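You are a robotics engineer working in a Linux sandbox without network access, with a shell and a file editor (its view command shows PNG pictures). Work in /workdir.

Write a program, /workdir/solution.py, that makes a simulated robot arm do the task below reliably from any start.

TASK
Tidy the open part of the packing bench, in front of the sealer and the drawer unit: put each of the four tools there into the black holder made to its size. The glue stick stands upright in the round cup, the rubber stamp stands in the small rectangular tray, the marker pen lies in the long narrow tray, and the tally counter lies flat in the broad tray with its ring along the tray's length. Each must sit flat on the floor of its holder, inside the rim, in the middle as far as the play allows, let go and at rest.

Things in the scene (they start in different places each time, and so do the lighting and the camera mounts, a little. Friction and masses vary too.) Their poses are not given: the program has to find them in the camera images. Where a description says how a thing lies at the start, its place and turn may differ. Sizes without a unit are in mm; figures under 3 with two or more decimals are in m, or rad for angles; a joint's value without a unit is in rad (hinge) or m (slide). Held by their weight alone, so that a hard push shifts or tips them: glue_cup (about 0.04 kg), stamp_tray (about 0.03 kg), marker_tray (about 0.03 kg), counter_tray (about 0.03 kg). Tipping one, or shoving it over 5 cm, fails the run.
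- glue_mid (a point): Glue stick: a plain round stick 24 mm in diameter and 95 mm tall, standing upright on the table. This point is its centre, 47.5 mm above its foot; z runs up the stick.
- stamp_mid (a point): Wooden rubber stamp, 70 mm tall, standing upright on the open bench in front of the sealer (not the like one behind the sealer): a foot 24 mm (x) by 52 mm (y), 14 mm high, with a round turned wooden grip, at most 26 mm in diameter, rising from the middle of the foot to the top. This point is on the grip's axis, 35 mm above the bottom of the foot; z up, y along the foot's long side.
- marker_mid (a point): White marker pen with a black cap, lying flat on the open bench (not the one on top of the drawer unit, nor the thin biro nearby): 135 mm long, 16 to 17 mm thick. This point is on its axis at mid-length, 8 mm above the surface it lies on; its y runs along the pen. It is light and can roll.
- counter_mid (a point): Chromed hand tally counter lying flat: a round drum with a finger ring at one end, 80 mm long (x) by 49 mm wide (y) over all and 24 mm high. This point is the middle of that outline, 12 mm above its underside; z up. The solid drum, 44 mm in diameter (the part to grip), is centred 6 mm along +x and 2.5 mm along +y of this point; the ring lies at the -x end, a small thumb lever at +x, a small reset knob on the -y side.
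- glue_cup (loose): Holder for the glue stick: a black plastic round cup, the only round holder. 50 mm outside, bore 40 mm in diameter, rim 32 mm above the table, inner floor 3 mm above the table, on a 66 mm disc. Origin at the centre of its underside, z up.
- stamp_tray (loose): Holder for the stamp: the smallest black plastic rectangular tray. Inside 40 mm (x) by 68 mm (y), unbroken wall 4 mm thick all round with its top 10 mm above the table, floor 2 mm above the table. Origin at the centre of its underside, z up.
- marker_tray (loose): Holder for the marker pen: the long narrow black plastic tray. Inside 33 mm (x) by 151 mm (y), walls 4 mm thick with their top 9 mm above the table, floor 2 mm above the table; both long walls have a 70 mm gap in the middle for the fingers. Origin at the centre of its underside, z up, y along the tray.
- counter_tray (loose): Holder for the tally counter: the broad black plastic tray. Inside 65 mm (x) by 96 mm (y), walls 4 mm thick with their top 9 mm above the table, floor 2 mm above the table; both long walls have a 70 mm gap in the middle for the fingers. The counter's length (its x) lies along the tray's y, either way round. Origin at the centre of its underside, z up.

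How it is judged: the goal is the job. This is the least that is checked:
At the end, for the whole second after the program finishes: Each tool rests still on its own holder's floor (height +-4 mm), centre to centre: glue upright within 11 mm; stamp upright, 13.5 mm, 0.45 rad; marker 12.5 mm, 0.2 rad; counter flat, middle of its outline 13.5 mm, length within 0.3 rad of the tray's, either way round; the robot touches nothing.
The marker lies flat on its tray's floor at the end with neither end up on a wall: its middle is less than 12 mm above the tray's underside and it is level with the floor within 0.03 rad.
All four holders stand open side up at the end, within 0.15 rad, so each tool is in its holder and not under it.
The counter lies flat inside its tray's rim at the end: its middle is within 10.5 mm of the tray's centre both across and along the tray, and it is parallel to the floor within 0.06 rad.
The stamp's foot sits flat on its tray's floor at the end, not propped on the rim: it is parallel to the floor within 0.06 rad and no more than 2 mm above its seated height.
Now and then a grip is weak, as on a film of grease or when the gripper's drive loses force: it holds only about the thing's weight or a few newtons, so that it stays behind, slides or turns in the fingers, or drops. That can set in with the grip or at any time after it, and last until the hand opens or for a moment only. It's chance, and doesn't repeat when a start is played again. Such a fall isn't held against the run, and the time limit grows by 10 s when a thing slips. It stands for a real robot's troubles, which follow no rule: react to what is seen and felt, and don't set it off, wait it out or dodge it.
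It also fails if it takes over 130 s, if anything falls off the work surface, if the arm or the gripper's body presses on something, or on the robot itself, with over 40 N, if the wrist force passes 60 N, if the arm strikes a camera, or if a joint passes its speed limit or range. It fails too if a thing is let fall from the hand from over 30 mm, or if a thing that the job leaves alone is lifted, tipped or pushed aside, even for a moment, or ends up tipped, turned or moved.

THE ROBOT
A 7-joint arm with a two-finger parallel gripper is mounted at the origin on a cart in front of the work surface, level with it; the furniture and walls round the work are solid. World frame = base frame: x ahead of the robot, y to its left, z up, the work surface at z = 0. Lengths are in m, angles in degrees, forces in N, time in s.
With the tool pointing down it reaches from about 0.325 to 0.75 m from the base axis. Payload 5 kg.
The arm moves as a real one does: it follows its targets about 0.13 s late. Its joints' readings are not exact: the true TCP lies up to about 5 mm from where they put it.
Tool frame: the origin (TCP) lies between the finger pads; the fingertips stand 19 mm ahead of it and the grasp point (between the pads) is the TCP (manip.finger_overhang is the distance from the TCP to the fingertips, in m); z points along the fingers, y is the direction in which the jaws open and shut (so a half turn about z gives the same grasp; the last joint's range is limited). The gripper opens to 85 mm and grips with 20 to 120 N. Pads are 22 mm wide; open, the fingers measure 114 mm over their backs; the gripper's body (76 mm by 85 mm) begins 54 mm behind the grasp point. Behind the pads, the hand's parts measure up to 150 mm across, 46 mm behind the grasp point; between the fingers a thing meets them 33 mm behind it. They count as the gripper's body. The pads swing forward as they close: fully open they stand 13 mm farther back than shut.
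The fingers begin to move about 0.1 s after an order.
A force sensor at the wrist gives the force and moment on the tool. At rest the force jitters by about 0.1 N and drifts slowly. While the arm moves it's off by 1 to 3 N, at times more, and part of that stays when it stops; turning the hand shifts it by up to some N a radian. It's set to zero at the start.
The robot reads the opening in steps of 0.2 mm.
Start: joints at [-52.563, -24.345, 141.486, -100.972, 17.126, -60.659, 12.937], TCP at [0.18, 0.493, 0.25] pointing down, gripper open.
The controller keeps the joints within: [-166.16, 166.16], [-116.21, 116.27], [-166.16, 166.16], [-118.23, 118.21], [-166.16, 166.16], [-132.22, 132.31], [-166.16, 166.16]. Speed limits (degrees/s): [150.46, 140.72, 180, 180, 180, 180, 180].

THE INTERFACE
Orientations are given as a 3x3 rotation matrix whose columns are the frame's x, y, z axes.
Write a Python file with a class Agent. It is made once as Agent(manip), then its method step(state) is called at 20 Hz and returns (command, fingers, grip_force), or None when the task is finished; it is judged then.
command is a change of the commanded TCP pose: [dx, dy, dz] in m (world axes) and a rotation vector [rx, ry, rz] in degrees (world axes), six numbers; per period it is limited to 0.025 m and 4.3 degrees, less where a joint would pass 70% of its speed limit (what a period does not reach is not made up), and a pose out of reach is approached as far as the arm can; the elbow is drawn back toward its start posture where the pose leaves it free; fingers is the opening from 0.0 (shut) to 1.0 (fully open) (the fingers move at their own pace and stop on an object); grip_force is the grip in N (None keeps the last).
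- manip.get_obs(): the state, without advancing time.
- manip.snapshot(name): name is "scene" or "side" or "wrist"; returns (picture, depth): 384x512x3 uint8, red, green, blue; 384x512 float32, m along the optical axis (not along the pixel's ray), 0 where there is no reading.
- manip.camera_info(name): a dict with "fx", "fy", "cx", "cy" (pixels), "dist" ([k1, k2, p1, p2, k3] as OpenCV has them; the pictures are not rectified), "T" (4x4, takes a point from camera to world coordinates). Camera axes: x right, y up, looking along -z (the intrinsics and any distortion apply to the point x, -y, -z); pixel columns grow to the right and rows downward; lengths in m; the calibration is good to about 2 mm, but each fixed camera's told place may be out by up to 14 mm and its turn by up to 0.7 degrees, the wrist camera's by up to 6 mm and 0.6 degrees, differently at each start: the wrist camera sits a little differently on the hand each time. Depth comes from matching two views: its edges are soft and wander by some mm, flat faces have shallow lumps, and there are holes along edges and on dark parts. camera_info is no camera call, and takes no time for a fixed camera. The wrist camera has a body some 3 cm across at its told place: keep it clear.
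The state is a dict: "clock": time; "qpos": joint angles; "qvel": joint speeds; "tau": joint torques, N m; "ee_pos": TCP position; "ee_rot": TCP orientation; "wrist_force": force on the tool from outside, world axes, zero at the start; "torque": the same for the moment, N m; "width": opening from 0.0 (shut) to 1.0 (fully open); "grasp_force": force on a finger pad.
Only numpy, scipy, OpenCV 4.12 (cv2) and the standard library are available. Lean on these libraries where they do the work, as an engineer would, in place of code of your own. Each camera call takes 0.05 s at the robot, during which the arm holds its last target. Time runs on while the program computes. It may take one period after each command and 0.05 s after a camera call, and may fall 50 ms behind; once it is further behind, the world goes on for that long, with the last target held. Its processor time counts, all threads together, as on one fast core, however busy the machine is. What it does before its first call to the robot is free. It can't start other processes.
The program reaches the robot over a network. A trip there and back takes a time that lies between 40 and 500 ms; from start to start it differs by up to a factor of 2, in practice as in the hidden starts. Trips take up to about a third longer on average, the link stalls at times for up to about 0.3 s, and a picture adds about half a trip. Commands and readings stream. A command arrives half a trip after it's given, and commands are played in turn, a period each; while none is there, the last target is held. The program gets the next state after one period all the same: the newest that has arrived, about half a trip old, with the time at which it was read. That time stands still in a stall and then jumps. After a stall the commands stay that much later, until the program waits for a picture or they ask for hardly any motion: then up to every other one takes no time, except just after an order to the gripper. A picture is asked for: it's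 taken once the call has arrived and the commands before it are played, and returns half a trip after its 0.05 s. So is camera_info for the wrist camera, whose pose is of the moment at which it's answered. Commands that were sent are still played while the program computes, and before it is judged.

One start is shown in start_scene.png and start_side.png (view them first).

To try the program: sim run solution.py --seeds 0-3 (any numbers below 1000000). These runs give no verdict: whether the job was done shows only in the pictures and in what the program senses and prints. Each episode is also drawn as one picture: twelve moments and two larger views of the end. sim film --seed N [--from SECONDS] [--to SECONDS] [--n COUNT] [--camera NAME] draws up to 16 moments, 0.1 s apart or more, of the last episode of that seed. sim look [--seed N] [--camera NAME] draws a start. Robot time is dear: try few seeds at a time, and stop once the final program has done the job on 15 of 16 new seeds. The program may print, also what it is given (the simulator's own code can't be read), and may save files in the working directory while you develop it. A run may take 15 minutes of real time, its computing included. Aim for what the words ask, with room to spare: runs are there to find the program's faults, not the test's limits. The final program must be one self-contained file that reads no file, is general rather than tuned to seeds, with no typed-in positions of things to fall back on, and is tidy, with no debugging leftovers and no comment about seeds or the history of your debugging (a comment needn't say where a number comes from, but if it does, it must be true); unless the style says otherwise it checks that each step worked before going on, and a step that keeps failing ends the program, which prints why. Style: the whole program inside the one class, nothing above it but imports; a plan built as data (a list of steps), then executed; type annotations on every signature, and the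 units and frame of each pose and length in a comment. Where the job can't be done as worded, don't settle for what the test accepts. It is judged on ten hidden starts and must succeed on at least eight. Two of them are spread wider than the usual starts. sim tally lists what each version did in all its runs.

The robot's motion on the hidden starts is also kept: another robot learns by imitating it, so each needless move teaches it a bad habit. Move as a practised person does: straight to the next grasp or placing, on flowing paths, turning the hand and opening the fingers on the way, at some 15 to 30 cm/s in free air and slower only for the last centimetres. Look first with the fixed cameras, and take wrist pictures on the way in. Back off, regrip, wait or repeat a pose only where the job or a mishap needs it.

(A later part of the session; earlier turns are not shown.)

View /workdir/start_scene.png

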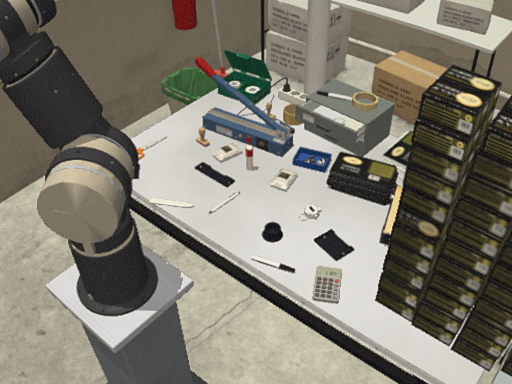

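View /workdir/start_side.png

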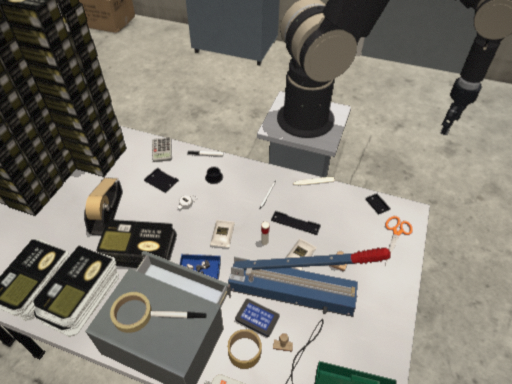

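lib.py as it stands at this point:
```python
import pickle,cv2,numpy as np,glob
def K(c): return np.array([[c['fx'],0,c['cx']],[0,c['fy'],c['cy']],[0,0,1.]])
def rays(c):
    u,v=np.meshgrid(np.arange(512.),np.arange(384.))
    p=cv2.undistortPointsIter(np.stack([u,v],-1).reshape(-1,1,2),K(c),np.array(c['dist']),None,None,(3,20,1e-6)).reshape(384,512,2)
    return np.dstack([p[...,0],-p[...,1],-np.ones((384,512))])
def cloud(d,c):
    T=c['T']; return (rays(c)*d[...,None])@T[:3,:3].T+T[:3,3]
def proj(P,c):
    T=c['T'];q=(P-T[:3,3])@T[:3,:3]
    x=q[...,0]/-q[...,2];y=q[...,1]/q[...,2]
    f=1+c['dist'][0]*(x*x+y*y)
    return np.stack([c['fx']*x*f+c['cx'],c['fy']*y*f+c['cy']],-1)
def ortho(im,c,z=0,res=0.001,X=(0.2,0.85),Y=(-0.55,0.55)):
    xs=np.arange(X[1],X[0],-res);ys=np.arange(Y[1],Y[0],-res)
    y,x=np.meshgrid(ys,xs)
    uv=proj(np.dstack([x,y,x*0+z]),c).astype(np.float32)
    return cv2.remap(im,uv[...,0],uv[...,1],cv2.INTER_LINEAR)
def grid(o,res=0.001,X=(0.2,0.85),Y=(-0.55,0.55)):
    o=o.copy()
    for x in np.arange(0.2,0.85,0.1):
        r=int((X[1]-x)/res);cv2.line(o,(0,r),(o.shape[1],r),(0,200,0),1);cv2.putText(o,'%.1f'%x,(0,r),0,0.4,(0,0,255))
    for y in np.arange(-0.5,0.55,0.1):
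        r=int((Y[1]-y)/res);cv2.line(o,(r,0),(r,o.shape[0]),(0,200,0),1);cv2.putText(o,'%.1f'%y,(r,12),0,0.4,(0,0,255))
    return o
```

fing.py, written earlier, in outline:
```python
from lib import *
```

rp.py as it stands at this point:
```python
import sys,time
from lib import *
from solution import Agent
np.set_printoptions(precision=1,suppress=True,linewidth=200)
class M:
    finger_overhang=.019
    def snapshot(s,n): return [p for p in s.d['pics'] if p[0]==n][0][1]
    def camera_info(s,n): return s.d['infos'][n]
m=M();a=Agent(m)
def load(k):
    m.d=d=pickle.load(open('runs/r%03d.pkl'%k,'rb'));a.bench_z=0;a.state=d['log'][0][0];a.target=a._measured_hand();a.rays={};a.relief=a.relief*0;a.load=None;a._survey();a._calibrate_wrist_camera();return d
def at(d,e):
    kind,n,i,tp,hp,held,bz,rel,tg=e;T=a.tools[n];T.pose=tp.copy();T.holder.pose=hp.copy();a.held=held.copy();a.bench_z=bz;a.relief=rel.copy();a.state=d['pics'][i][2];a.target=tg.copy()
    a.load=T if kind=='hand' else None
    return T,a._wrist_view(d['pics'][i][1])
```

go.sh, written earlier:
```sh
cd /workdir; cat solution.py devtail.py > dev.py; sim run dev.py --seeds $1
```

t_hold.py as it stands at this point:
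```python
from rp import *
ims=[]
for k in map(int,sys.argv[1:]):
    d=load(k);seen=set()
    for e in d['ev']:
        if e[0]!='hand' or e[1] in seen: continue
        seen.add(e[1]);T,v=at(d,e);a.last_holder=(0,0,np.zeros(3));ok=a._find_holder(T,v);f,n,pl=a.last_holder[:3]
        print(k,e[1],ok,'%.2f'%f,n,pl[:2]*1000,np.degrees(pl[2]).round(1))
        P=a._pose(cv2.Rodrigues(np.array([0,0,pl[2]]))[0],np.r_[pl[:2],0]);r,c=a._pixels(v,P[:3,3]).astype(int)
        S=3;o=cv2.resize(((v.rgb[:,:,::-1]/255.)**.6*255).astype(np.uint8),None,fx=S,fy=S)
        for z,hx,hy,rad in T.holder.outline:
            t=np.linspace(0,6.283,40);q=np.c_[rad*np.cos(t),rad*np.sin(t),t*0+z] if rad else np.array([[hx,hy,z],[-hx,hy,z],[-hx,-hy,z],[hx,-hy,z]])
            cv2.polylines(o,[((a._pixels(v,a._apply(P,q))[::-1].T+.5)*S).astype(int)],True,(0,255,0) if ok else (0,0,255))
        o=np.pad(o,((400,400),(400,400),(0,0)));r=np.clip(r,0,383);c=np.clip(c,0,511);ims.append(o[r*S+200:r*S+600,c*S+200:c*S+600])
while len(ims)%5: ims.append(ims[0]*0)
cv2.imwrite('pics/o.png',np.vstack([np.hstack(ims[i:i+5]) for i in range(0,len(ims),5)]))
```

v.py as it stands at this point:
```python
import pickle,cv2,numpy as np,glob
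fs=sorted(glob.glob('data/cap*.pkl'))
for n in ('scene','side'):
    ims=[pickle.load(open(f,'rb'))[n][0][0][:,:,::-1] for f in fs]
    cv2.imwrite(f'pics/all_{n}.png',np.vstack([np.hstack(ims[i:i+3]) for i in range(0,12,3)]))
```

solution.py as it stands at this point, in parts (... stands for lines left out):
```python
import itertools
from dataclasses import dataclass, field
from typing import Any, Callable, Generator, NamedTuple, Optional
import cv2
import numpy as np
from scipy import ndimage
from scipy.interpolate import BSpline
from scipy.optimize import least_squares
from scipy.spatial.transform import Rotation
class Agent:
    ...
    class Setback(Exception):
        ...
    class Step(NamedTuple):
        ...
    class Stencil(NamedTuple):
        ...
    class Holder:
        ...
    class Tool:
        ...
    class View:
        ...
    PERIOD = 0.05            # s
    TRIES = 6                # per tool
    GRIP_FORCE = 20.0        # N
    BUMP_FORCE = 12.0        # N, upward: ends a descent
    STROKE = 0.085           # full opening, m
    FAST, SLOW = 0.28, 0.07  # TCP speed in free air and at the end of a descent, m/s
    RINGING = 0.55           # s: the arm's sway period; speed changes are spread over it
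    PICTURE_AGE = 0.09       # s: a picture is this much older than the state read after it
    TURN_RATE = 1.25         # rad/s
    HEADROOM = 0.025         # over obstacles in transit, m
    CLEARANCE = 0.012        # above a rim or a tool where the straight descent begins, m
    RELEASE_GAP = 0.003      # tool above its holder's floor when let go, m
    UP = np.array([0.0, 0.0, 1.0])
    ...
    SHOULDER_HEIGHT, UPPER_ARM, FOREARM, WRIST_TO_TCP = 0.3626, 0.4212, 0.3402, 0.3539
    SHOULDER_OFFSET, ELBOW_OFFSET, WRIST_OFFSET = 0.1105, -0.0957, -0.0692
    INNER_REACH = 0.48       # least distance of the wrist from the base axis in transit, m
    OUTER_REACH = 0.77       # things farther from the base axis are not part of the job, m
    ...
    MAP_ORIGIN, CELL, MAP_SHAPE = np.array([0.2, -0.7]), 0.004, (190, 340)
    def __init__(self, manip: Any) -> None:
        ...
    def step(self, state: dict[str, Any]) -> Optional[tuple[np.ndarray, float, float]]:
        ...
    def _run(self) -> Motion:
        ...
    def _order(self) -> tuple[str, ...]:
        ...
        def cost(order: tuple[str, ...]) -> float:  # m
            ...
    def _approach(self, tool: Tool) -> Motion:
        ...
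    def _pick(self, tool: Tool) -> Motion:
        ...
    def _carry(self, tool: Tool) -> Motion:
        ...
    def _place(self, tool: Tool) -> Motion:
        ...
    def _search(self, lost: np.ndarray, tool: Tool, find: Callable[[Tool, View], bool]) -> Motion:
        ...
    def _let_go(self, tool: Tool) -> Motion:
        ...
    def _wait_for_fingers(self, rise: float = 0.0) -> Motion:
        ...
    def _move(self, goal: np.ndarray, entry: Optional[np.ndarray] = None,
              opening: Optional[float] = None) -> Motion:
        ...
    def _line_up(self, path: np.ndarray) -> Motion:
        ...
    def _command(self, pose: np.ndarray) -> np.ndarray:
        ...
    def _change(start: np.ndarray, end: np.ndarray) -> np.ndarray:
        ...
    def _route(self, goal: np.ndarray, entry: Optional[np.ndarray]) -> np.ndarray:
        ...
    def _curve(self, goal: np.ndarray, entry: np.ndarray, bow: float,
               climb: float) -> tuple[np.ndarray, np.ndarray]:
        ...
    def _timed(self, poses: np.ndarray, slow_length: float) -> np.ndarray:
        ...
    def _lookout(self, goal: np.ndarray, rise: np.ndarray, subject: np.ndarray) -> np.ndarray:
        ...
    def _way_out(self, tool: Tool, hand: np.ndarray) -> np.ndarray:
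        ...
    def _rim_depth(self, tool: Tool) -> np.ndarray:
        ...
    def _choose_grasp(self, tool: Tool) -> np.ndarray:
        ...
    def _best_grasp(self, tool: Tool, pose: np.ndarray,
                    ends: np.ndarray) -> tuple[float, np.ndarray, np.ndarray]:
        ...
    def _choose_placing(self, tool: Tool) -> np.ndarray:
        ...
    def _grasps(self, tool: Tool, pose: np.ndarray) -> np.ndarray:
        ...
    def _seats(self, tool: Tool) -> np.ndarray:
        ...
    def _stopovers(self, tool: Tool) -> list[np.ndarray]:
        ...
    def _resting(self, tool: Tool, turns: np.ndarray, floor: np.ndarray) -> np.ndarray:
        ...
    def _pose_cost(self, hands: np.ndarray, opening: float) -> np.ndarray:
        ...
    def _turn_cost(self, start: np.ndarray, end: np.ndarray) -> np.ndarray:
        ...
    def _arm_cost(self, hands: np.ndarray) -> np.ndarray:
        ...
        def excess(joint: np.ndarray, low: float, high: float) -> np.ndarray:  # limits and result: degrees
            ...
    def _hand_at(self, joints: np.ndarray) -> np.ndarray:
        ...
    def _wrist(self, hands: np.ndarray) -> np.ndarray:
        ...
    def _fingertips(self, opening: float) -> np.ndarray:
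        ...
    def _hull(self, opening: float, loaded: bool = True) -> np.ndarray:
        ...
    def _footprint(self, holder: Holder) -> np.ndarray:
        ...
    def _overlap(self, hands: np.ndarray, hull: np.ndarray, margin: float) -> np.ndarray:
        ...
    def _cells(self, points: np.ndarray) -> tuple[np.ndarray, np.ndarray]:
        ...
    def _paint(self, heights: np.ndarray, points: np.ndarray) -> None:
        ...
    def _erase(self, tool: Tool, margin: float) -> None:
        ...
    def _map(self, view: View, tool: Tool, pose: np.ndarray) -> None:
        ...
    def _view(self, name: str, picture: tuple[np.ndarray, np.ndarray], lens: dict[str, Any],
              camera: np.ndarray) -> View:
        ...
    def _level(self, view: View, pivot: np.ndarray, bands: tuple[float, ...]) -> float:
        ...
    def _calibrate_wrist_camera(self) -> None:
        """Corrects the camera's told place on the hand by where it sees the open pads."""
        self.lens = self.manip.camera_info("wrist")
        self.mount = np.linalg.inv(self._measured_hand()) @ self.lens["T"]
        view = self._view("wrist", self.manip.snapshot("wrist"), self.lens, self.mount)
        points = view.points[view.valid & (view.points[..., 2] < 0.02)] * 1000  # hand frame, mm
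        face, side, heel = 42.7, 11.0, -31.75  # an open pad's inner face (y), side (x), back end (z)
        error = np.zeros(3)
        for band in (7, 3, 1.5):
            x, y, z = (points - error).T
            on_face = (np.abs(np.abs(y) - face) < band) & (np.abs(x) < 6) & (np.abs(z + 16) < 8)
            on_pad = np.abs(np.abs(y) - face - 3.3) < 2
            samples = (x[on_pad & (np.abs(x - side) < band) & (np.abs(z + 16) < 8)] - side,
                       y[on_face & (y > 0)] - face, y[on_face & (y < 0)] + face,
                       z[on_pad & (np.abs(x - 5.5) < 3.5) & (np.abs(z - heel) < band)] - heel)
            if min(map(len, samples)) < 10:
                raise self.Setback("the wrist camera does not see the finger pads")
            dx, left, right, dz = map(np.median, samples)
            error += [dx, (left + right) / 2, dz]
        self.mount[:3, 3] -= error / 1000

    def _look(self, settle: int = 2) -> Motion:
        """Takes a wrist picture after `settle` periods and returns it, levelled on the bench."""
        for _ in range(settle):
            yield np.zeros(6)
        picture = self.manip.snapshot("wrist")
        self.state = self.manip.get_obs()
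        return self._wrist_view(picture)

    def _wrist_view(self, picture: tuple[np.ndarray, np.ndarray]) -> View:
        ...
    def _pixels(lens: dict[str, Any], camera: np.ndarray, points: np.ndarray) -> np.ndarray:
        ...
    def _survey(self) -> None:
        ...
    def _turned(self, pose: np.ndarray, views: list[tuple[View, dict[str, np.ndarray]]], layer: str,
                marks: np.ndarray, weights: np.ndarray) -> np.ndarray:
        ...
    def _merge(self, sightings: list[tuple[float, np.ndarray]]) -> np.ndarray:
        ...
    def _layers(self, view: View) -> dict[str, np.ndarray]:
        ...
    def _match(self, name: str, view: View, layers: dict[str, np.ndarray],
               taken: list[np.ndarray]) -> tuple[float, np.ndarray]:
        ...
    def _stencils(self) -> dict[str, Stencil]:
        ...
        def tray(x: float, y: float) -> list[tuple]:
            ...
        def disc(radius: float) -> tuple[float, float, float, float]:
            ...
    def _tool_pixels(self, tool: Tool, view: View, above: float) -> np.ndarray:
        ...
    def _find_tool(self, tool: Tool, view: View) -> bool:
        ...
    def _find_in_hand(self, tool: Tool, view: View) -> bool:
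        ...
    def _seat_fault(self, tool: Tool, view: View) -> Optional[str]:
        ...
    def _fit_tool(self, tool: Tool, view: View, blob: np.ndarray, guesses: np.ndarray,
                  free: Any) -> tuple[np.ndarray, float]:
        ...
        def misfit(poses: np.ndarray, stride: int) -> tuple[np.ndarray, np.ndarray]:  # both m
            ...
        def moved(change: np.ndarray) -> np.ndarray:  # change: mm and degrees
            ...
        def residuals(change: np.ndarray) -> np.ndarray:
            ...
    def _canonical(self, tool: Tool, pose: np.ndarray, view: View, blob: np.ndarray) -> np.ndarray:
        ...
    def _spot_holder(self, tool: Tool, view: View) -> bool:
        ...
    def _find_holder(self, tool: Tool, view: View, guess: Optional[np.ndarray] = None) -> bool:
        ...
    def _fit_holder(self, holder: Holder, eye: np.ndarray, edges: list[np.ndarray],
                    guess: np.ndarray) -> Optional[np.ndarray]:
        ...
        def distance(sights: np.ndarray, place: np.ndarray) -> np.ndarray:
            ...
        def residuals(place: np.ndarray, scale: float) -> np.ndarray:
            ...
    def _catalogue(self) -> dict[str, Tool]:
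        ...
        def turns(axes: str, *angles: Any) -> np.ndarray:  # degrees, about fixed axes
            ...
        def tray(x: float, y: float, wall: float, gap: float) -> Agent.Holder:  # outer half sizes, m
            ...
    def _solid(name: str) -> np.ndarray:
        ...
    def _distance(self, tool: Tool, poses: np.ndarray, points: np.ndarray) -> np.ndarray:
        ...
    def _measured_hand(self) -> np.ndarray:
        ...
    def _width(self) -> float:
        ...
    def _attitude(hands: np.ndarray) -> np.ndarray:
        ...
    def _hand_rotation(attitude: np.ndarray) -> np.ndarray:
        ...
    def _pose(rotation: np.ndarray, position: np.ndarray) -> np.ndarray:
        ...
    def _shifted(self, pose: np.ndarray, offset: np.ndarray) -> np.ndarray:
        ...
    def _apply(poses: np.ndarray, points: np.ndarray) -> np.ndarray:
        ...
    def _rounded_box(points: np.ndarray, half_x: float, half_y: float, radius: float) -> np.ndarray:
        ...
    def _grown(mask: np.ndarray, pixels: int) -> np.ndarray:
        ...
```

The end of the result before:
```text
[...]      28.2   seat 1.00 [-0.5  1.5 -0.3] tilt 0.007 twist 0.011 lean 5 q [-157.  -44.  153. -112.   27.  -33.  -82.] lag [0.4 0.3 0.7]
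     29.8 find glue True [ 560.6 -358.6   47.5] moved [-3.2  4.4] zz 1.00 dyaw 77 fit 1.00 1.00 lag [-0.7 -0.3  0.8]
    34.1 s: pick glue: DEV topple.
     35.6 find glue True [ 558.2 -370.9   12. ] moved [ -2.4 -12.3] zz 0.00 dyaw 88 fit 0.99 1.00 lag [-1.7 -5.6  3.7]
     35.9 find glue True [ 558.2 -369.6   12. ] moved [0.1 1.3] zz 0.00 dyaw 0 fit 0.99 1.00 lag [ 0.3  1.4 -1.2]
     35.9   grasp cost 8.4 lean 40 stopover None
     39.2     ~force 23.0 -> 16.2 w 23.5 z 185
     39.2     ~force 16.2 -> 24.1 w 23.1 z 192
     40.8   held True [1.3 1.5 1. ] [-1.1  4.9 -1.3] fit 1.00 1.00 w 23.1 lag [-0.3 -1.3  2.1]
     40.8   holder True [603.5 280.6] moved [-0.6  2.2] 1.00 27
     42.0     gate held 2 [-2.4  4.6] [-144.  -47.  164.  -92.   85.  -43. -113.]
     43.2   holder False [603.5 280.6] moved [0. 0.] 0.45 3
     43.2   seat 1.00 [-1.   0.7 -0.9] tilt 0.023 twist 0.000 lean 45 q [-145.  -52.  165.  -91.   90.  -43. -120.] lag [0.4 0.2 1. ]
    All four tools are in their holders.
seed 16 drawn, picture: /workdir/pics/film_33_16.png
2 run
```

```bash
cd /workdir; sed -i 's/a._pixels(v,/a._pixels(v.lens,v.camera,/g' t_hold.py; python3 t_hold.py 0 1 2 3 4 5 6 7 8 14 15 16 2>&1| awk '{print $3,$4}' | sort | uniq -c; cat > t_cal.py <<'E'
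from lib import *
from fing import scat
d=pickle.load(open('runs/r017.pkl','rb'));n,(im,dep),st=d['pics'][2];c=d['infos']['wrist']
P=(cloud(dep,c)-st['ee_pos'])@st['ee_rot']*1000;Q=P[(dep>0)&(dep<.2)]
o=np.hstack([scat(Q,1,2,(-80,80),(-60,20)),scat(Q,0,2,(-30,40),(-60,20)),scat(Q,1,0,(-80,80),(-40,40))])
cv2.imwrite('pics/o.png',np.vstack([o,cv2.resize(np.hstack([(im[250:,:,::-1]/255.)**.5*255,cv2.applyColorMap(np.clip((dep[250:]-.08)/.09*255,0,255).astype(np.uint8),cv2.COLORMAP_TURBO)]).astype(np.uint8),(1950,256))]))
E
python3 t_cal.py
```

View /workdir/pics/o.png

```text
      1 False 0.98
      1 True 0.98
      9 True 0.99
     35 True 1.00
```

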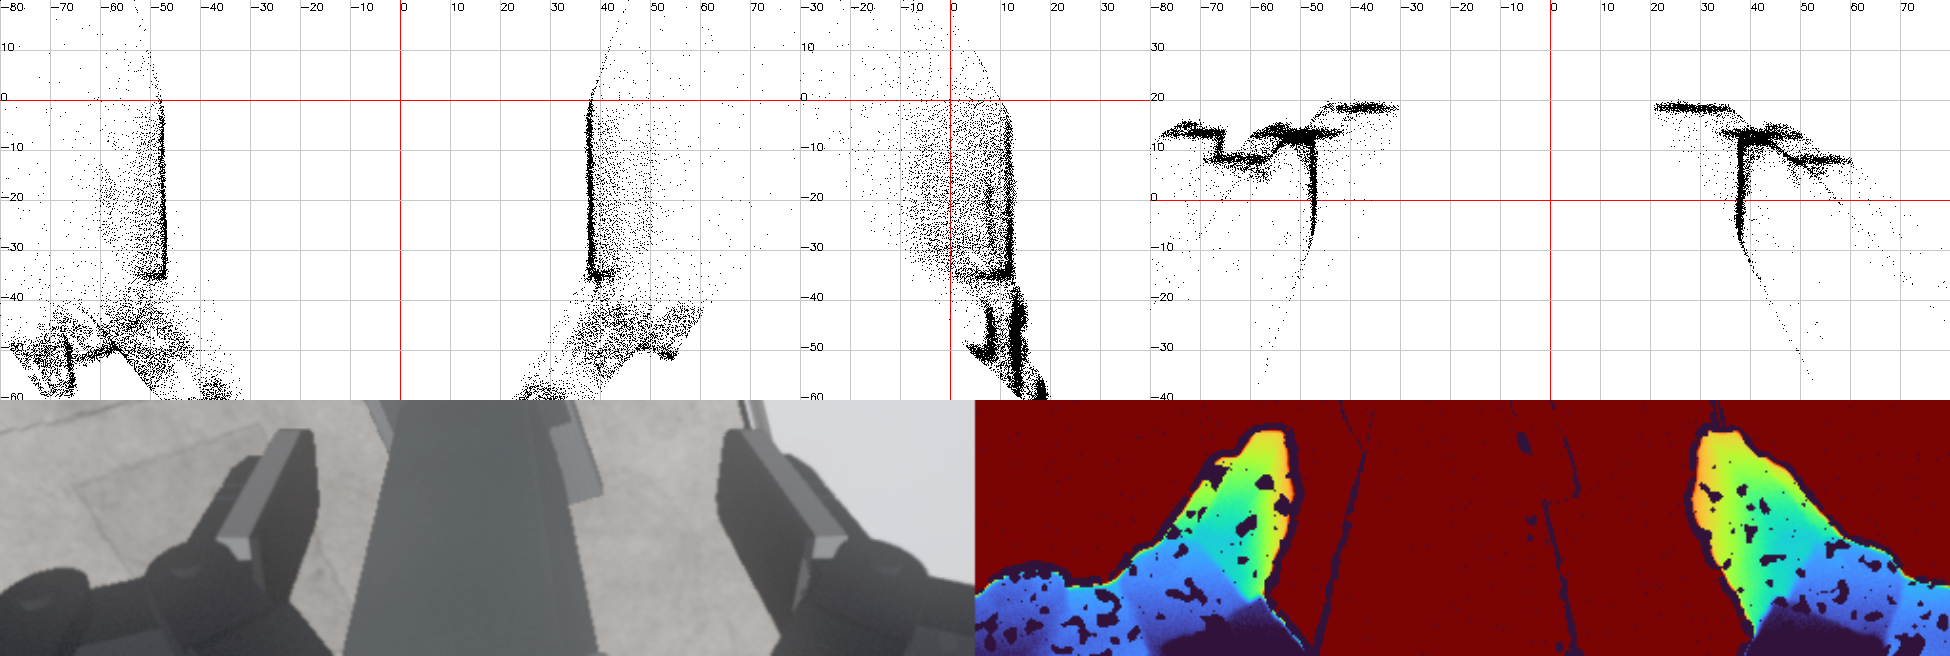

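```bash
cd /workdir; cat > p12.py <<'E'
s=open('solution.py').read()
def span(x,y,new):
    global s
    a=s.index(x);b=s.index(y,a);s=s[:a]+new+s[b:]
span("        error = np.zeros(3)\n","    def _look(",'''        error = np.zeros(3)

        def middle(offsets: np.ndarray, band: float) -> float:  # mm
            offsets = offsets[np.abs(offsets) < band]
            if len(offsets) < 10:
                raise self.Setback("the wrist camera does not see the finger pads")
            return np.median(offsets)

        for band in (9, 4, 1.5):
            x, y, z = (points - error).T
            on_face = (np.abs(x + 2) < 6) & (np.abs(z + 15) < 7)
            error[1] += (middle(y[on_face] - face, band) + middle(y[on_face] + face, band)) / 2
            on_pad = np.abs(np.abs(points[:, 1] - error[1]) - face - 3.3) < 2
            error[0] += middle(x[on_pad & (np.abs(z + 15) < 7)] - side, band)
            error[2] += middle(z[on_pad & (np.abs(points[:, 0] - error[0] - 5.5) < 3.5)] - heel, band)
        self.mount[:3, 3] -= error / 1000

''')
open('solution.py','w').write(s)
E
python3 p12.py; cat > t_cal.py <<'E'
from rp import *
rng=np.random.default_rng(0);E=[]
fs=sorted(glob.glob('runs/r*.pkl'));ds=[]
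for f in fs:
    d=pickle.load(open(f,'rb'));ds.append((d['pics'][2][1],d['infos']['wrist'],d['log'][0][0]))
for f in sorted(glob.glob('data/cap*.pkl')):
    d=pickle.load(open(f,'rb'));ds.append((*d['wrist'],d['st']))
for pic,c,st in ds:
    a.state=st;m.d=dict(pics=[('wrist',pic)],infos=dict(wrist=c));a._calibrate_wrist_camera();ref=a.mount.copy();H=a._measured_hand();err=(np.linalg.inv(H)@c['T']-ref)[:3,3];E.append(err);w=0
    for i in range(30):
        v=rng.normal(size=3);v*=.008/np.linalg.norm(v);X=ref.copy();X[:3,3]+=v;m.d['infos']['wrist']={**c,'T':H@X}
        try: a._calibrate_wrist_camera();w=max(w,np.abs(a.mount-ref).max())
        except a.Setback: w=9
    print(err*1000,'worst %.2f'%(w*1000))
print(np.unique(np.round(E,4),axis=0).mean(0)*1000)
E
python3 t_cal.py
```

```text
[-3.7  2.8 -1.8] worst 0.00
[0.5 0.8 5. ] worst 0.00
[ 0.2  1.1 -2.4] worst 9000.00
[-2.4 -3.3 -1. ] worst 0.00
[-4.7  1.3  0.4] worst 9000.00
[3.7 2.3 2.7] worst 9000.00
[-0.4  2.6 -3.9] worst 0.00
[-0.4 -1.1 -1.3] worst 0.00
[-1.7 -1.4 -1.4] worst 0.00
[-4.5 -2.9  3.2] worst 0.00
[ 1.8  0.4 -3.4] worst 0.00
[-0.2  3.  -1.7] worst 0.00
[-5.4  2.4  2. ] worst 0.01
[ 1.8  0.3 -3. ] worst 0.00
[-3.   2.3 -0.7] worst 9000.00
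[-0.3  3.6 -3. ] worst 9000.00
[-5.4  2.4  2. ] worst 0.01
[ 1.  -4.6 -3.6] worst 0.00
[-3.5 -0.5 -3.4] worst 0.00
[-3.6  2.8 -1.6] worst 0.00
[ 0.1  1.1 -2.4] worst 0.00
[-4.7  1.3  0.3] worst 0.00
[-2.3 -3.4 -1.1] worst 0.00
[0.6 0.8 5. ] worst 0.04
[3.7 2.2 2.7] worst 0.00
[-0.4  2.6 -3.8] worst 0.00
[-0.4 -1.1 -1.3] worst 0.00
[-1.8 -1.5 -1.4] worst 0.02
[-4.5 -3.   3.3] worst 0.00
[-0.2  3.  -1.6] worst 0.00
[-5.5  2.3  2. ] worst 0.00
[-1.4  0.6 -0.5]
```

```bash
cd /workdir && cat -n solution.py | sed -n 1,420p
```

```bash
cd /workdir && cat -n solution.py | sed -n 420,760p
```

```bash
cd /workdir && cat -n solution.py | sed -n '760,$p'; cat devtail.py; cat topple.py; cat go.sh; cat t_cal.py; cat rp.py
```

```text
     1	import itertools
     2	from dataclasses import dataclass, field
     3	from typing import Any, Callable, Generator, NamedTuple, Optional
     4	
     5	import cv2
     6	import numpy as np
     7	from scipy import ndimage
     8	from scipy.interpolate import BSpline
     9	from scipy.optimize import least_squares
    10	from scipy.spatial.transform import Rotation
    11	
    12	
    13	class Agent:
    14	    """Puts the glue stick, stamp, marker and tally counter into their holders.
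    15	
    16	    The fixed cameras give the rough layout. The wrist camera then measures each tool on the
    17	    way in, the holder and the tool in the hand on the way to the holder, and the result as
    18	    the fingers let go.
    19	
    20	    Lengths are in m and angles in rad unless a comment says otherwise. A pose is a 4x4 matrix.
    21	    Frames:
    22	      world   the robot's base frame, z = 0 on the bench as last measured
    23	      hand    origin at the TCP, z along the fingers, y across the jaws, x toward the camera
    24	      tool    origin at the tool's middle, axes as in the task
    25	      holder  origin at the centre of the holder's underside, z up, y along a tray
    26	    """
    27	
    28	    # Yields one TCP pose change per period: m and degrees, world axes.
    29	    Motion = Generator[np.ndarray, None, Any]
    30	
    31	    class Setback(Exception):
    32	        """A step did not work; the message says why."""
    33	
    34	    class Step(NamedTuple):
    35	        action: str
    36	        tool: str
    37	
    38	    class Stencil(NamedTuple):
    39	        anchor: str                      # layer on whose cells it is tried
    40	        height: float                    # of what it matches, above the bench, m
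    41	        middle: float                    # the thing's middle along the stencil's y, m
    42	        yaws: np.ndarray                 # about world z
    43	        kernels: dict[str, np.ndarray]   # per layer, one for each yaw
    44	
    45	    @dataclass
    46	    class Holder:
    47	        outline: list[tuple[float, float, float, float]]  # (z, half x, half y, corner radius), m
    48	        floor: float                                      # inner floor above the bench, m
    49	        gap: float                                        # half the gap in the long walls, m
    50	        pose: Optional[np.ndarray] = None                 # holder in world
    51	
    52	    @dataclass
    53	    class Tool:
    54	        name: str
    55	        holder: "Agent.Holder"
    56	        width: float                 # across the jaws, m
    57	        grip: np.ndarray             # point to grip, tool frame, m
    58	        jaws: np.ndarray             # directions the jaws may close along, tool frame
    59	        tip_gap: float               # fingertips above the tool's lowest point, m
    60	        axis: Optional[int]          # tool axis it is round about, if any
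    61	        rests: np.ndarray            # ways it can lie on the bench: rotations, tool in world
    62	        seats: np.ndarray            # ways it may sit in its holder: rotations, tool in holder
    63	        distance: np.ndarray = field(init=False)  # signed distance to its surface, m; 1 mm voxels
    64	        skin: np.ndarray = field(init=False)      # points on its surface, tool frame, m
    65	        pose: Optional[np.ndarray] = None         # tool in world
    66	        stopover: Optional[np.ndarray] = None     # where to set it down for a regrip: tool in world
    67	        dropped: bool = False                     # it fell and has not been seen at rest since
    68	
    69	    @dataclass
    70	    class View:
    71	        lens: dict[str, Any]         # intrinsics, from camera_info
    72	        camera: np.ndarray           # camera in world
    73	        rgb: np.ndarray
    74	        points: np.ndarray           # per pixel, world, m
    75	        valid: np.ndarray            # pixels with a depth reading
    76	        sharp: np.ndarray            # ... that is not smeared over an edge
    77	        hand: Optional[np.ndarray] = None     # hand in world (wrist pictures)
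    78	        fingers: Optional[np.ndarray] = None  # pixels that show the hand (wrist pictures)
    79	        shade: Optional[np.ndarray] = None    # brightness, below 1 on black plastic (wrist pictures)
    80	
    81	    PERIOD = 0.05            # s
    82	    TRIES = 6                # per tool
    83	    GRIP_FORCE = 20.0        # N
    84	    BUMP_FORCE = 12.0        # N, upward: ends a descent
    85	    STROKE = 0.085           # full opening, m
    86	    FAST, SLOW = 0.28, 0.07  # TCP speed in free air and at the end of a descent, m/s
    87	    RINGING = 0.55           # s: the arm's sway period; speed changes are spread over it
    88	    PICTURE_AGE = 0.09       # s: a picture is this much older than the state read after it
    89	    TURN_RATE = 1.25         # rad/s
    90	    HEADROOM = 0.025         # over obstacles in transit, m
    91	    CLEARANCE = 0.012        # above a rim or a tool where the straight descent begins, m
    92	    RELEASE_GAP = 0.003      # tool above its holder's floor when let go, m
    93	    UP = np.array([0.0, 0.0, 1.0])
    94	
    95	    # The arm's links, m, fitted to its joint and TCP readings: lengths and sideways offsets.
    96	    SHOULDER_HEIGHT, UPPER_ARM, FOREARM, WRIST_TO_TCP = 0.3626, 0.4212, 0.3402, 0.3539
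    97	    SHOULDER_OFFSET, ELBOW_OFFSET, WRIST_OFFSET = 0.1105, -0.0957, -0.0692
    98	    INNER_REACH = 0.48       # least distance of the wrist from the base axis in transit, m
    99	    OUTER_REACH = 0.77       # things farther from the base axis are not part of the job, m
   100	
   101	    # Top-down maps: world x and y of cell (0, 0) and cell size, m; rows run along x.
   102	    MAP_ORIGIN, CELL, MAP_SHAPE = np.array([0.2, -0.7]), 0.004, (190, 340)
   103	
   104	    def __init__(self, manip: Any) -> None:
   105	        cv2.setNumThreads(1)
   106	        self.manip = manip
   107	        self.tools = self._catalogue()
   108	        self.stencils = self._stencils()
   109	        self.rays: dict[str, np.ndarray] = {}    # per camera and pixel: point at depth 1 m
   110	        self.relief = np.zeros(self.MAP_SHAPE, np.float32)  # height of obstacles, world, m
   111	        self.state: dict[str, Any] = {}
   112	        self.target = np.eye(4)                  # commanded hand in world
   113	        self.bench_z = 0.0                       # bench height by the joint readings, m
   114	        self.opening = self.STROKE               # commanded, m
   115	        self.lens: dict[str, Any] = {}           # wrist camera intrinsics
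   116	        self.mount = np.eye(4)                   # wrist camera in hand
   117	        self.exit = np.zeros(3)                  # straight way out from here, world, m
   118	        self.grasp = np.eye(4)                   # chosen grasp: hand in world
   119	        self.load: Optional[Agent.Tool] = None   # the tool being held
   120	        self.held = np.eye(4)                    # that tool in hand
   121	        self.program = self._run()
   122	
   123	    def step(self, state: dict[str, Any]) -> Optional[tuple[np.ndarray, float, float]]:
   124	        self.state = state
   125	        command = next(self.program, None)
   126	        return None if command is None else (command, self.opening / self.STROKE, self.GRIP_FORCE)
   127	
   128	    # ------------------------------------------------------------------ the plan
   129	
   130	    def _run(self) -> Motion:
   131	        """Builds the plan and executes it. A setback restarts the steps of that tool."""
   132	        actions = {"approach": self._approach, "pick": self._pick,
   133	                   "carry": self._carry, "place": self._place}
   134	        self.target = self._measured_hand()
   135	        try:
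   136	            self._survey()
   137	            self._calibrate_wrist_camera()
   138	        except self.Setback as why:
   139	            print(f"Stopped before moving: {why}.")
   140	            return
   141	        plan = [self.Step(action, name) for name in self._order() for action in actions]
   142	        setbacks = dict.fromkeys(self.tools, 0)
   143	        index = 0
   144	        while index < len(plan):
   145	            action, name = plan[index]
   146	            try:
   147	                yield from actions[action](self.tools[name])
   148	                index += 1
   149	            except self.Setback as why:
   150	                setbacks[name] += 1
   151	                print(f"{self.state['clock']:.1f} s: {action} {name}: {why}.")
   152	                if setbacks[name] == self.TRIES:
   153	                    print(f"Stopped: the {name} failed {self.TRIES} times.")
   154	                    break
   155	                index = plan.index(self.Step("carry" if self.load else "approach", name))
   156	        else:
   157	            print("All four tools are in their holders.")
   158	        yield from self._move(self._shifted(self.target, self.exit + 0.03 * self.UP))
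   159	
   160	    def _order(self) -> tuple[str, ...]:
   161	        """The order with the shortest empty travel and no work right beside a tall tool."""
   162	        def cost(order: tuple[str, ...]) -> float:  # m
   163	            here, total = self.target[:2, 3], 0.0
   164	            tall = {name: self.tools[name].pose[:2, 3] for name in ("glue", "stamp")}
   165	            for name in order:
   166	                start, end = self.tools[name].pose[:2, 3], self.tools[name].holder.pose[:2, 3]
   167	                total += np.linalg.norm(start - here)
   168	                for other, site in itertools.product(tall.keys() - {name}, (start, end)):
   169	                    total += 20 * max(0.0, 0.11 - np.linalg.norm(tall[other] - site))
   170	                if name in tall:
   171	                    tall[name] = end
   172	                here = end
   173	            return total
   174	        return min(itertools.permutations(self.tools), key=cost)
   175	
   176	    # ------------------------------------------------------------------ the steps
   177	
   178	    def _approach(self, tool: Tool) -> Motion:
   179	        """Moves over the tool, measures it and chooses the grasp."""
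   180	        self._erase(tool, margin=0.02)
   181	        grasp = self._choose_grasp(tool)
   182	        rise, subject = self._way_out(tool, grasp) + 0.06 * self.UP, self._apply(tool.pose, tool.skin[:40])
   183	        yield from self._move(self._lookout(grasp, rise, subject), opening=tool.width + 0.022)
   184	        view = yield from self._look()
   185	        if not self._find_tool(tool, view):
   186	            view = yield from self._search(tool.pose, tool, self._find_tool)
   187	        for _ in range(12):  # a round tool that fell may still be rolling
   188	            if not tool.dropped or tool.axis is None or abs(tool.pose[2, tool.axis]) > 0.9:
   189	                break
   190	            before = tool.pose[:3, 3].copy()
   191	            view = yield from self._look(settle=4)
   192	            if not self._find_tool(tool, view):
   193	                raise self.Setback("it rolled out of sight")
   194	            tool.dropped = np.linalg.norm(tool.pose[:3, 3] - before) > 0.0015
   195	        self._erase(tool, margin=0.015)
   196	        self._map(view, tool, tool.pose)
   197	        self.grasp = self._choose_grasp(tool)
   198	
   199	    def _pick(self, tool: Tool) -> Motion:
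   200	        """Descends round the tool and closes on it."""
   201	        yield from self._move(self.grasp, entry=self._way_out(tool, self.grasp))
   202	        self.opening = 0.0
   203	        yield from self._wait_for_fingers(rise=0.006)  # closing pads would press the tool down
   204	        if not 0.5 * tool.width < self._width() < tool.width + 0.008:
   205	            closed_to = self._width()
   206	            yield from self._let_go(tool)
   207	            raise self.Setback(f"the fingers closed to {closed_to * 1000:.0f} mm")
   208	        self.load, self.held = tool, np.linalg.inv(self._measured_hand()) @ tool.pose
   209	        self.exit = np.linalg.norm(self.exit) * self.UP
   210	
   211	    def _carry(self, tool: Tool) -> Motion:
   212	        """Takes the tool over its holder and measures both."""
   213	        placing, rise = self._choose_placing(tool), self._rim_depth(tool) + 0.07 * self.UP
   214	        subject = self._footprint(tool.holder) if tool.stopover is None else tool.stopover[None, :3, 3]
   215	        yield from self._move(self._lookout(placing, rise, subject))
   216	        view = yield from self._look()
   217	        if not self._find_in_hand(tool, view):
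   218	            tool.pose[:2, 3], tool.dropped = view.hand[:2, 3], True
   219	            self.load = None
   220	            raise self.Setback("it is not in the hand")
   221	        if tool.stopover is None and not self._find_holder(tool, view):
   222	            view = yield from self._search(tool.holder.pose, tool, self._spot_holder)
   223	        self._map(view, tool, view.hand @ self.held)
   224	
   225	    def _place(self, tool: Tool) -> Motion:
   226	        """Lowers the tool into its holder, lets go and checks how it sits."""
   227	        yield from self._move(self._choose_placing(tool), entry=self._rim_depth(tool))
   228	        for _ in range(6):  # the arm trails its target
   229	            if np.linalg.norm((self._measured_hand() - self.target)[:3, 3]) < 0.004:
   230	                break
   231	            yield np.zeros(6)
   232	        tool.pose = self.target @ self.held
   233	        yield from self._let_go(tool)
   234	        self.exit = self._way_out(tool, self.target)
   235	        if tool.stopover is not None:
   236	            raise self.Setback("set down on the bench for a better grip")
   237	        view = yield from self._look(settle=0)
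   238	        fault = self._seat_fault(tool, view)
   239	        if fault:
   240	            raise self.Setback(fault)
   241	        self._paint(self.relief, self._apply(tool.pose, tool.skin))
   242	
   243	    def _search(self, lost: np.ndarray, tool: Tool, find: Callable[[Tool, View], bool]) -> Motion:
   244	        """Looks from farther back, then along the bench, nearest to `lost` (a pose, world) first.
   245	
   246	        Returns the view in which `find` succeeded.
   247	        """
   248	        bearings = np.radians([-25, -3, 18, 38])
   249	        spots = np.column_stack([0.56 * np.cos(bearings), 0.56 * np.sin(bearings), np.full(4, 0.22)])
   250	        sweep = self._pose(self._hand_rotation(np.outer(bearings, self.UP)), spots)
   251	        sweep = sweep[np.argsort(np.linalg.norm(spots - lost[:3, 3], axis=1))]
   252	        for pose in (self._shifted(self.target, -0.09 * self.target[:3, 2]), *sweep):
   253	            yield from self._move(pose)
   254	            view = yield from self._look()
   255	            if find(tool, view):
   256	                return view
   257	        raise self.Setback("a search of the bench did not find it")
   258	
   259	    def _let_go(self, tool: Tool) -> Motion:
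   260	        """Opens the fingers just clear of the tool."""
   261	        self.load = None
   262	        self.opening = min(max(self._width(), tool.width) + 0.016, self.STROKE)
   263	        yield from self._wait_for_fingers()
   264	
   265	    def _wait_for_fingers(self, rise: float = 0.0) -> Motion:
   266	        """Waits until the fingers reach their opening or bear on something, rising at `rise` m/s."""
   267	        widths = [self._width()]
   268	        for count in range(30):
   269	            yield self._command(self._shifted(self.target, rise * self.PERIOD * (count < 9) * self.UP))
   270	            widths.append(self._width())
   271	            bearing = (self.opening == 0 and self.state["grasp_force"] > 0.1 * self.GRIP_FORCE
   272	                       and abs(widths[-1] - widths[-2]) < 0.001)
   273	            if bearing or abs(widths[-1] - self.opening) < 0.004:
   274	                return
   275	
   276	    # ------------------------------------------------------------------ motion
   277	
   278	    def _move(self, goal: np.ndarray, entry: Optional[np.ndarray] = None,
   279	              opening: Optional[float] = None) -> Motion:
   280	        """Moves the hand to `goal` (world) on one smooth path, watching the grip and the force.
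   281	
   282	        It leaves straight along self.exit and, given `entry` (world, m), comes in straight and
   283	        slowly from goal + entry. The fingers go to `opening` (m) once they are clear.
   284	        """
   285	        start, way_out, drift = self.target.copy(), np.linalg.norm(self.exit), np.zeros(6)
   286	        path = self._timed(self._route(goal, entry), 0.0 if entry is None else np.linalg.norm(entry) + 0.008)
   287	        self.exit = np.zeros(3) if entry is None else entry
   288	        calm = self.state["wrist_force"][2]  # follows the sensor's drift, N
   289	        lined_up = entry is None
   290	        for count, pose in enumerate(path):
   291	            if not lined_up and pose[2, 3] < goal[2, 3] + entry[2] - self.CLEARANCE + 0.003:
   292	                yield from self._line_up(path[:count + 1])
   293	                lined_up = True
   294	            command = self._command(pose)
   295	            if count == 2 and np.abs(self.state["qvel"]).max() < 3:  # the arm has yet to move off
   296	                drift = self._change(self._measured_hand(), start)  # what the controller left out
   297	                drift *= np.linalg.norm(drift[:3]) > 0.003 or np.linalg.norm(drift[3:]) > 1
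   298	            yield command + (drift / 5 if 2 <= count < 7 else 0)
   299	            if opening is not None and np.linalg.norm((pose - start)[:3, 3]) >= way_out:
   300	                self.opening = opening
   301	            if self.load and self._width() < 0.4 * self.load.width:
   302	                self.load.pose[:2, 3] = (self._measured_hand() @ self.held)[:2, 3]
   303	                self.load.dropped = True
   304	                self.load, self.exit = None, np.zeros(3)
   305	                for share in (0.75, 0.5, 0.25):
   306	                    yield self._command(self._shifted(self.target, share * command[:3]))
   307	                raise self.Setback("it slipped out of the fingers")
   308	            push = self.state["wrist_force"][2] - calm
   309	            calm += 0.15 * push
   310	            if entry is not None and push > self.BUMP_FORCE:
   311	                yield self._command(self._shifted(self._measured_hand(), 0.001 * self.UP))
   312	                if self.target[2, 3] > goal[2, 3] + 0.006:
   313	                    raise self.Setback("the hand met something on the way down")
   314	                return
   315	
   316	    def _line_up(self, path: np.ndarray) -> Motion:
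   317	        """Goes on at once if the hand is steady on `path` (poses in world, sent so far);
   318	        otherwise holds back the descent and corrects it."""
   319	        lowest = self._fingertips(0.0).mean(0)  # what has to fit: hand frame, m
   320	        if self.load:
   321	            skin = self._apply(self.held, self.load.skin)
   322	            heights = skin @ path[-1, 2, :3]
   323	            lowest = skin[heights < heights.min() + 0.003].mean(0)
   324	        track = self._apply(path[::-1], lowest[None])[:, 0]
   325	        track[:, 2] = np.maximum.accumulate(track[:, 2])
   326	        steady = 1
   327	        for count in range(50):
   328	            point = self._apply(self._measured_hand(), lowest)
   329	            offset = point[:2] - [np.interp(point[2], track[:, 2], track[:, i]) for i in (0, 1)]
   330	            swinging = abs(self.state["qvel"][2]) > 25  # degrees/s; a swinging elbow sways the hand
   331	            on_line = np.linalg.norm(offset) < (0.0055 if self.load else 0.008) and not swinging
   332	            steady = steady + 1 if on_line else 0
   333	            if steady >= (2 if self.load else 1):
   334	                return
   335	            self.last_gate = (count, offset)
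   336	            yield np.append(-0.12 * offset * (count >= 6), np.zeros(4))
   337	        raise self.Setback("the arm cannot line up over the place")
   338	
   339	    def _command(self, pose: np.ndarray) -> np.ndarray:
   340	        """The command that takes the target to `pose` (hand in world)."""
   341	        command, self.target = self._change(self.target, pose), pose.copy()
   342	        return command
   343	
   344	    @staticmethod
   345	    def _change(start: np.ndarray, end: np.ndarray) -> np.ndarray:
   346	        """The shift (m) and turn (degrees) from one pose (world) to another, world axes."""
   347	        turn = Rotation.from_matrix(end[:3, :3] @ start[:3, :3].T).as_rotvec(degrees=True)
   348	        return np.concatenate([end[:3, 3] - start[:3, 3], turn])
   349	
   350	    def _route(self, goal: np.ndarray, entry: Optional[np.ndarray]) -> np.ndarray:
   351	        """Closely spaced hand poses (world) to `goal`: as direct as the arm and the obstacles allow."""
   352	        entry = np.zeros(3) if entry is None else entry
   353	        poses, free = self._curve(goal, entry, 0.0, 0.0)
   354	        if np.linalg.norm(goal[:2, 3] - self.target[:2, 3]) < 0.09 or not free.any():
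   355	            return poses
   356	        radii = np.linalg.norm(self._wrist(poses)[:, :2], axis=1)
   357	        bow = 1.3 * max(min(self.INNER_REACH, radii[0], radii[-1]) - radii.min(), 0.0)
   358	        hull, options = self._hull(self.opening), []
   359	        for climb in (0.0, 0.015, 0.03, 0.05, 0.075, 0.1):
   360	            poses, free = self._curve(goal, entry, bow, climb)
   361	            shortfall = max(self._overlap(poses[free][::3], hull, 0.02).max() + self.HEADROOM, 0.0)
   362	            options.append((climb + 5 * shortfall, poses))
   363	            if not shortfall:
   364	                break
   365	        return options[np.argmin([cost for cost, _ in options])][1]
   366	
   367	    def _curve(self, goal: np.ndarray, entry: np.ndarray, bow: float,
   368	               climb: float) -> tuple[np.ndarray, np.ndarray]:
   369	        """A spline of hand poses (world) to `goal`, bent `bow` (m) away from the base and `climb`
   370	        (m) upward. Also says which poses are in free air, where the hand does its turning."""
   371	        start, end = self.target[:3, 3], goal[:3, 3]
   372	        first, last = start + 1.4 * self.exit, end + entry * (1 + 0.025 / max(entry[2], 0.001))
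   373	        via = []
   374	        if np.linalg.norm((last - first)[:2]) > 0.07:
   375	            outward = (first + last) * [1, 1, 0] / np.linalg.norm((first + last)[:2])
   376	            for share in (0.2, 0.5, 0.8):
   377	                point = first + share * (last - first) + 4 * share * (1 - share) * bow * outward
   378	                point[2] = climb + (max(point[2], last[2]) if self.exit.any() else point[2])
   379	                via.append(point)
   380	        corners = np.array([start, start + 0.5 * self.exit, first, *via, last, end + 0.5 * entry, end])
   381	        corners = corners[np.append(True, np.abs(np.diff(corners, axis=0)).sum(1) > 1e-6)]
   382	        if len(corners) < 3:
   383	            corners = np.linspace(start, end + 1e-6, 3)
   384	        knots = np.concatenate([[0, 0], np.linspace(0, 1, len(corners) - 1), [1, 1]])
   385	        points = BSpline(knots, corners, 2)(np.linspace(0, 1, 120))
   386	        along = np.append(0, np.cumsum(np.linalg.norm(np.diff(points, axis=0), axis=1)))
   387	        free_from = min(0.8 * np.linalg.norm(self.exit), 0.4 * along[-1])
   388	        free_to = along[-1] - min(1.2 * np.linalg.norm(entry), 0.55 * along[-1])
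   389	        share = np.clip((along - free_from) / (free_to - free_from), 0, 1)
   390	        eased = 0.5 * share + 0.5 * share ** 2 * (3 - 2 * share)
   391	        before, after = self._attitude(np.stack([self.target, goal]))
   392	        rotations = self._hand_rotation(before + np.outer(eased, after - before))
   393	        return self._pose(rotations, points), (share > 0.08) & (share < 0.95)
   394	
   395	    def _timed(self, poses: np.ndarray, slow_length: float) -> np.ndarray:
   396	        """Resamples a route (hand in world) to one pose per period, with gentle changes of speed.
   397	
   398	        The last `slow_length` (m) is taken slowly.
   399	        """
   400	        points, turns = poses[:, :3, 3], Rotation.from_matrix(poses[:, :3, :3])
   401	        lever = self.FAST / self.TURN_RATE  # m of path that one rad of turning counts as
   402	        strides = np.linalg.norm(np.diff(points, axis=0), axis=1)
   403	        steps = np.maximum(strides, lever * (turns[1:] * turns[:-1].inv()).magnitude()) + 1e-9
   404	        along = np.append(0, np.cumsum(steps))
   405	        slow = along[-1] - along[1:] < slow_length
   406	        times = np.append(0, np.cumsum(steps / np.where(slow, self.SLOW, self.FAST)))
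   407	        progress = np.interp(np.arange(0, times[-1] + self.PERIOD, self.PERIOD), times, along)
   408	        window = round(self.RINGING / self.PERIOD)
   409	        progress = np.convolve(np.pad(progress, window - 1, mode="edge"), np.ones(window) / window, "valid")
   410	        rows = np.column_stack([points, self._attitude(poses)])
   411	        rows[:, 5] = np.unwrap(rows[:, 5])
   412	        rows = np.column_stack([np.interp(progress[1:], along, column) for column in rows.T])
   413	        return self._pose(self._hand_rotation(rows[:, 3:]), rows[:, :3])
   414	
   415	    def _lookout(self, goal: np.ndarray, rise: np.ndarray, subject: np.ndarray) -> np.ndarray:
   416	        """The hand pose (world) on the way in to `goal` from which the camera sees `subject`.
   417	
   418	        `rise` is the offset above the goal and `subject` points, both world, m. The pose lies short
   419	        of the goal if it can, with the subject in the part of the picture above the fingers.
   420	        """
```

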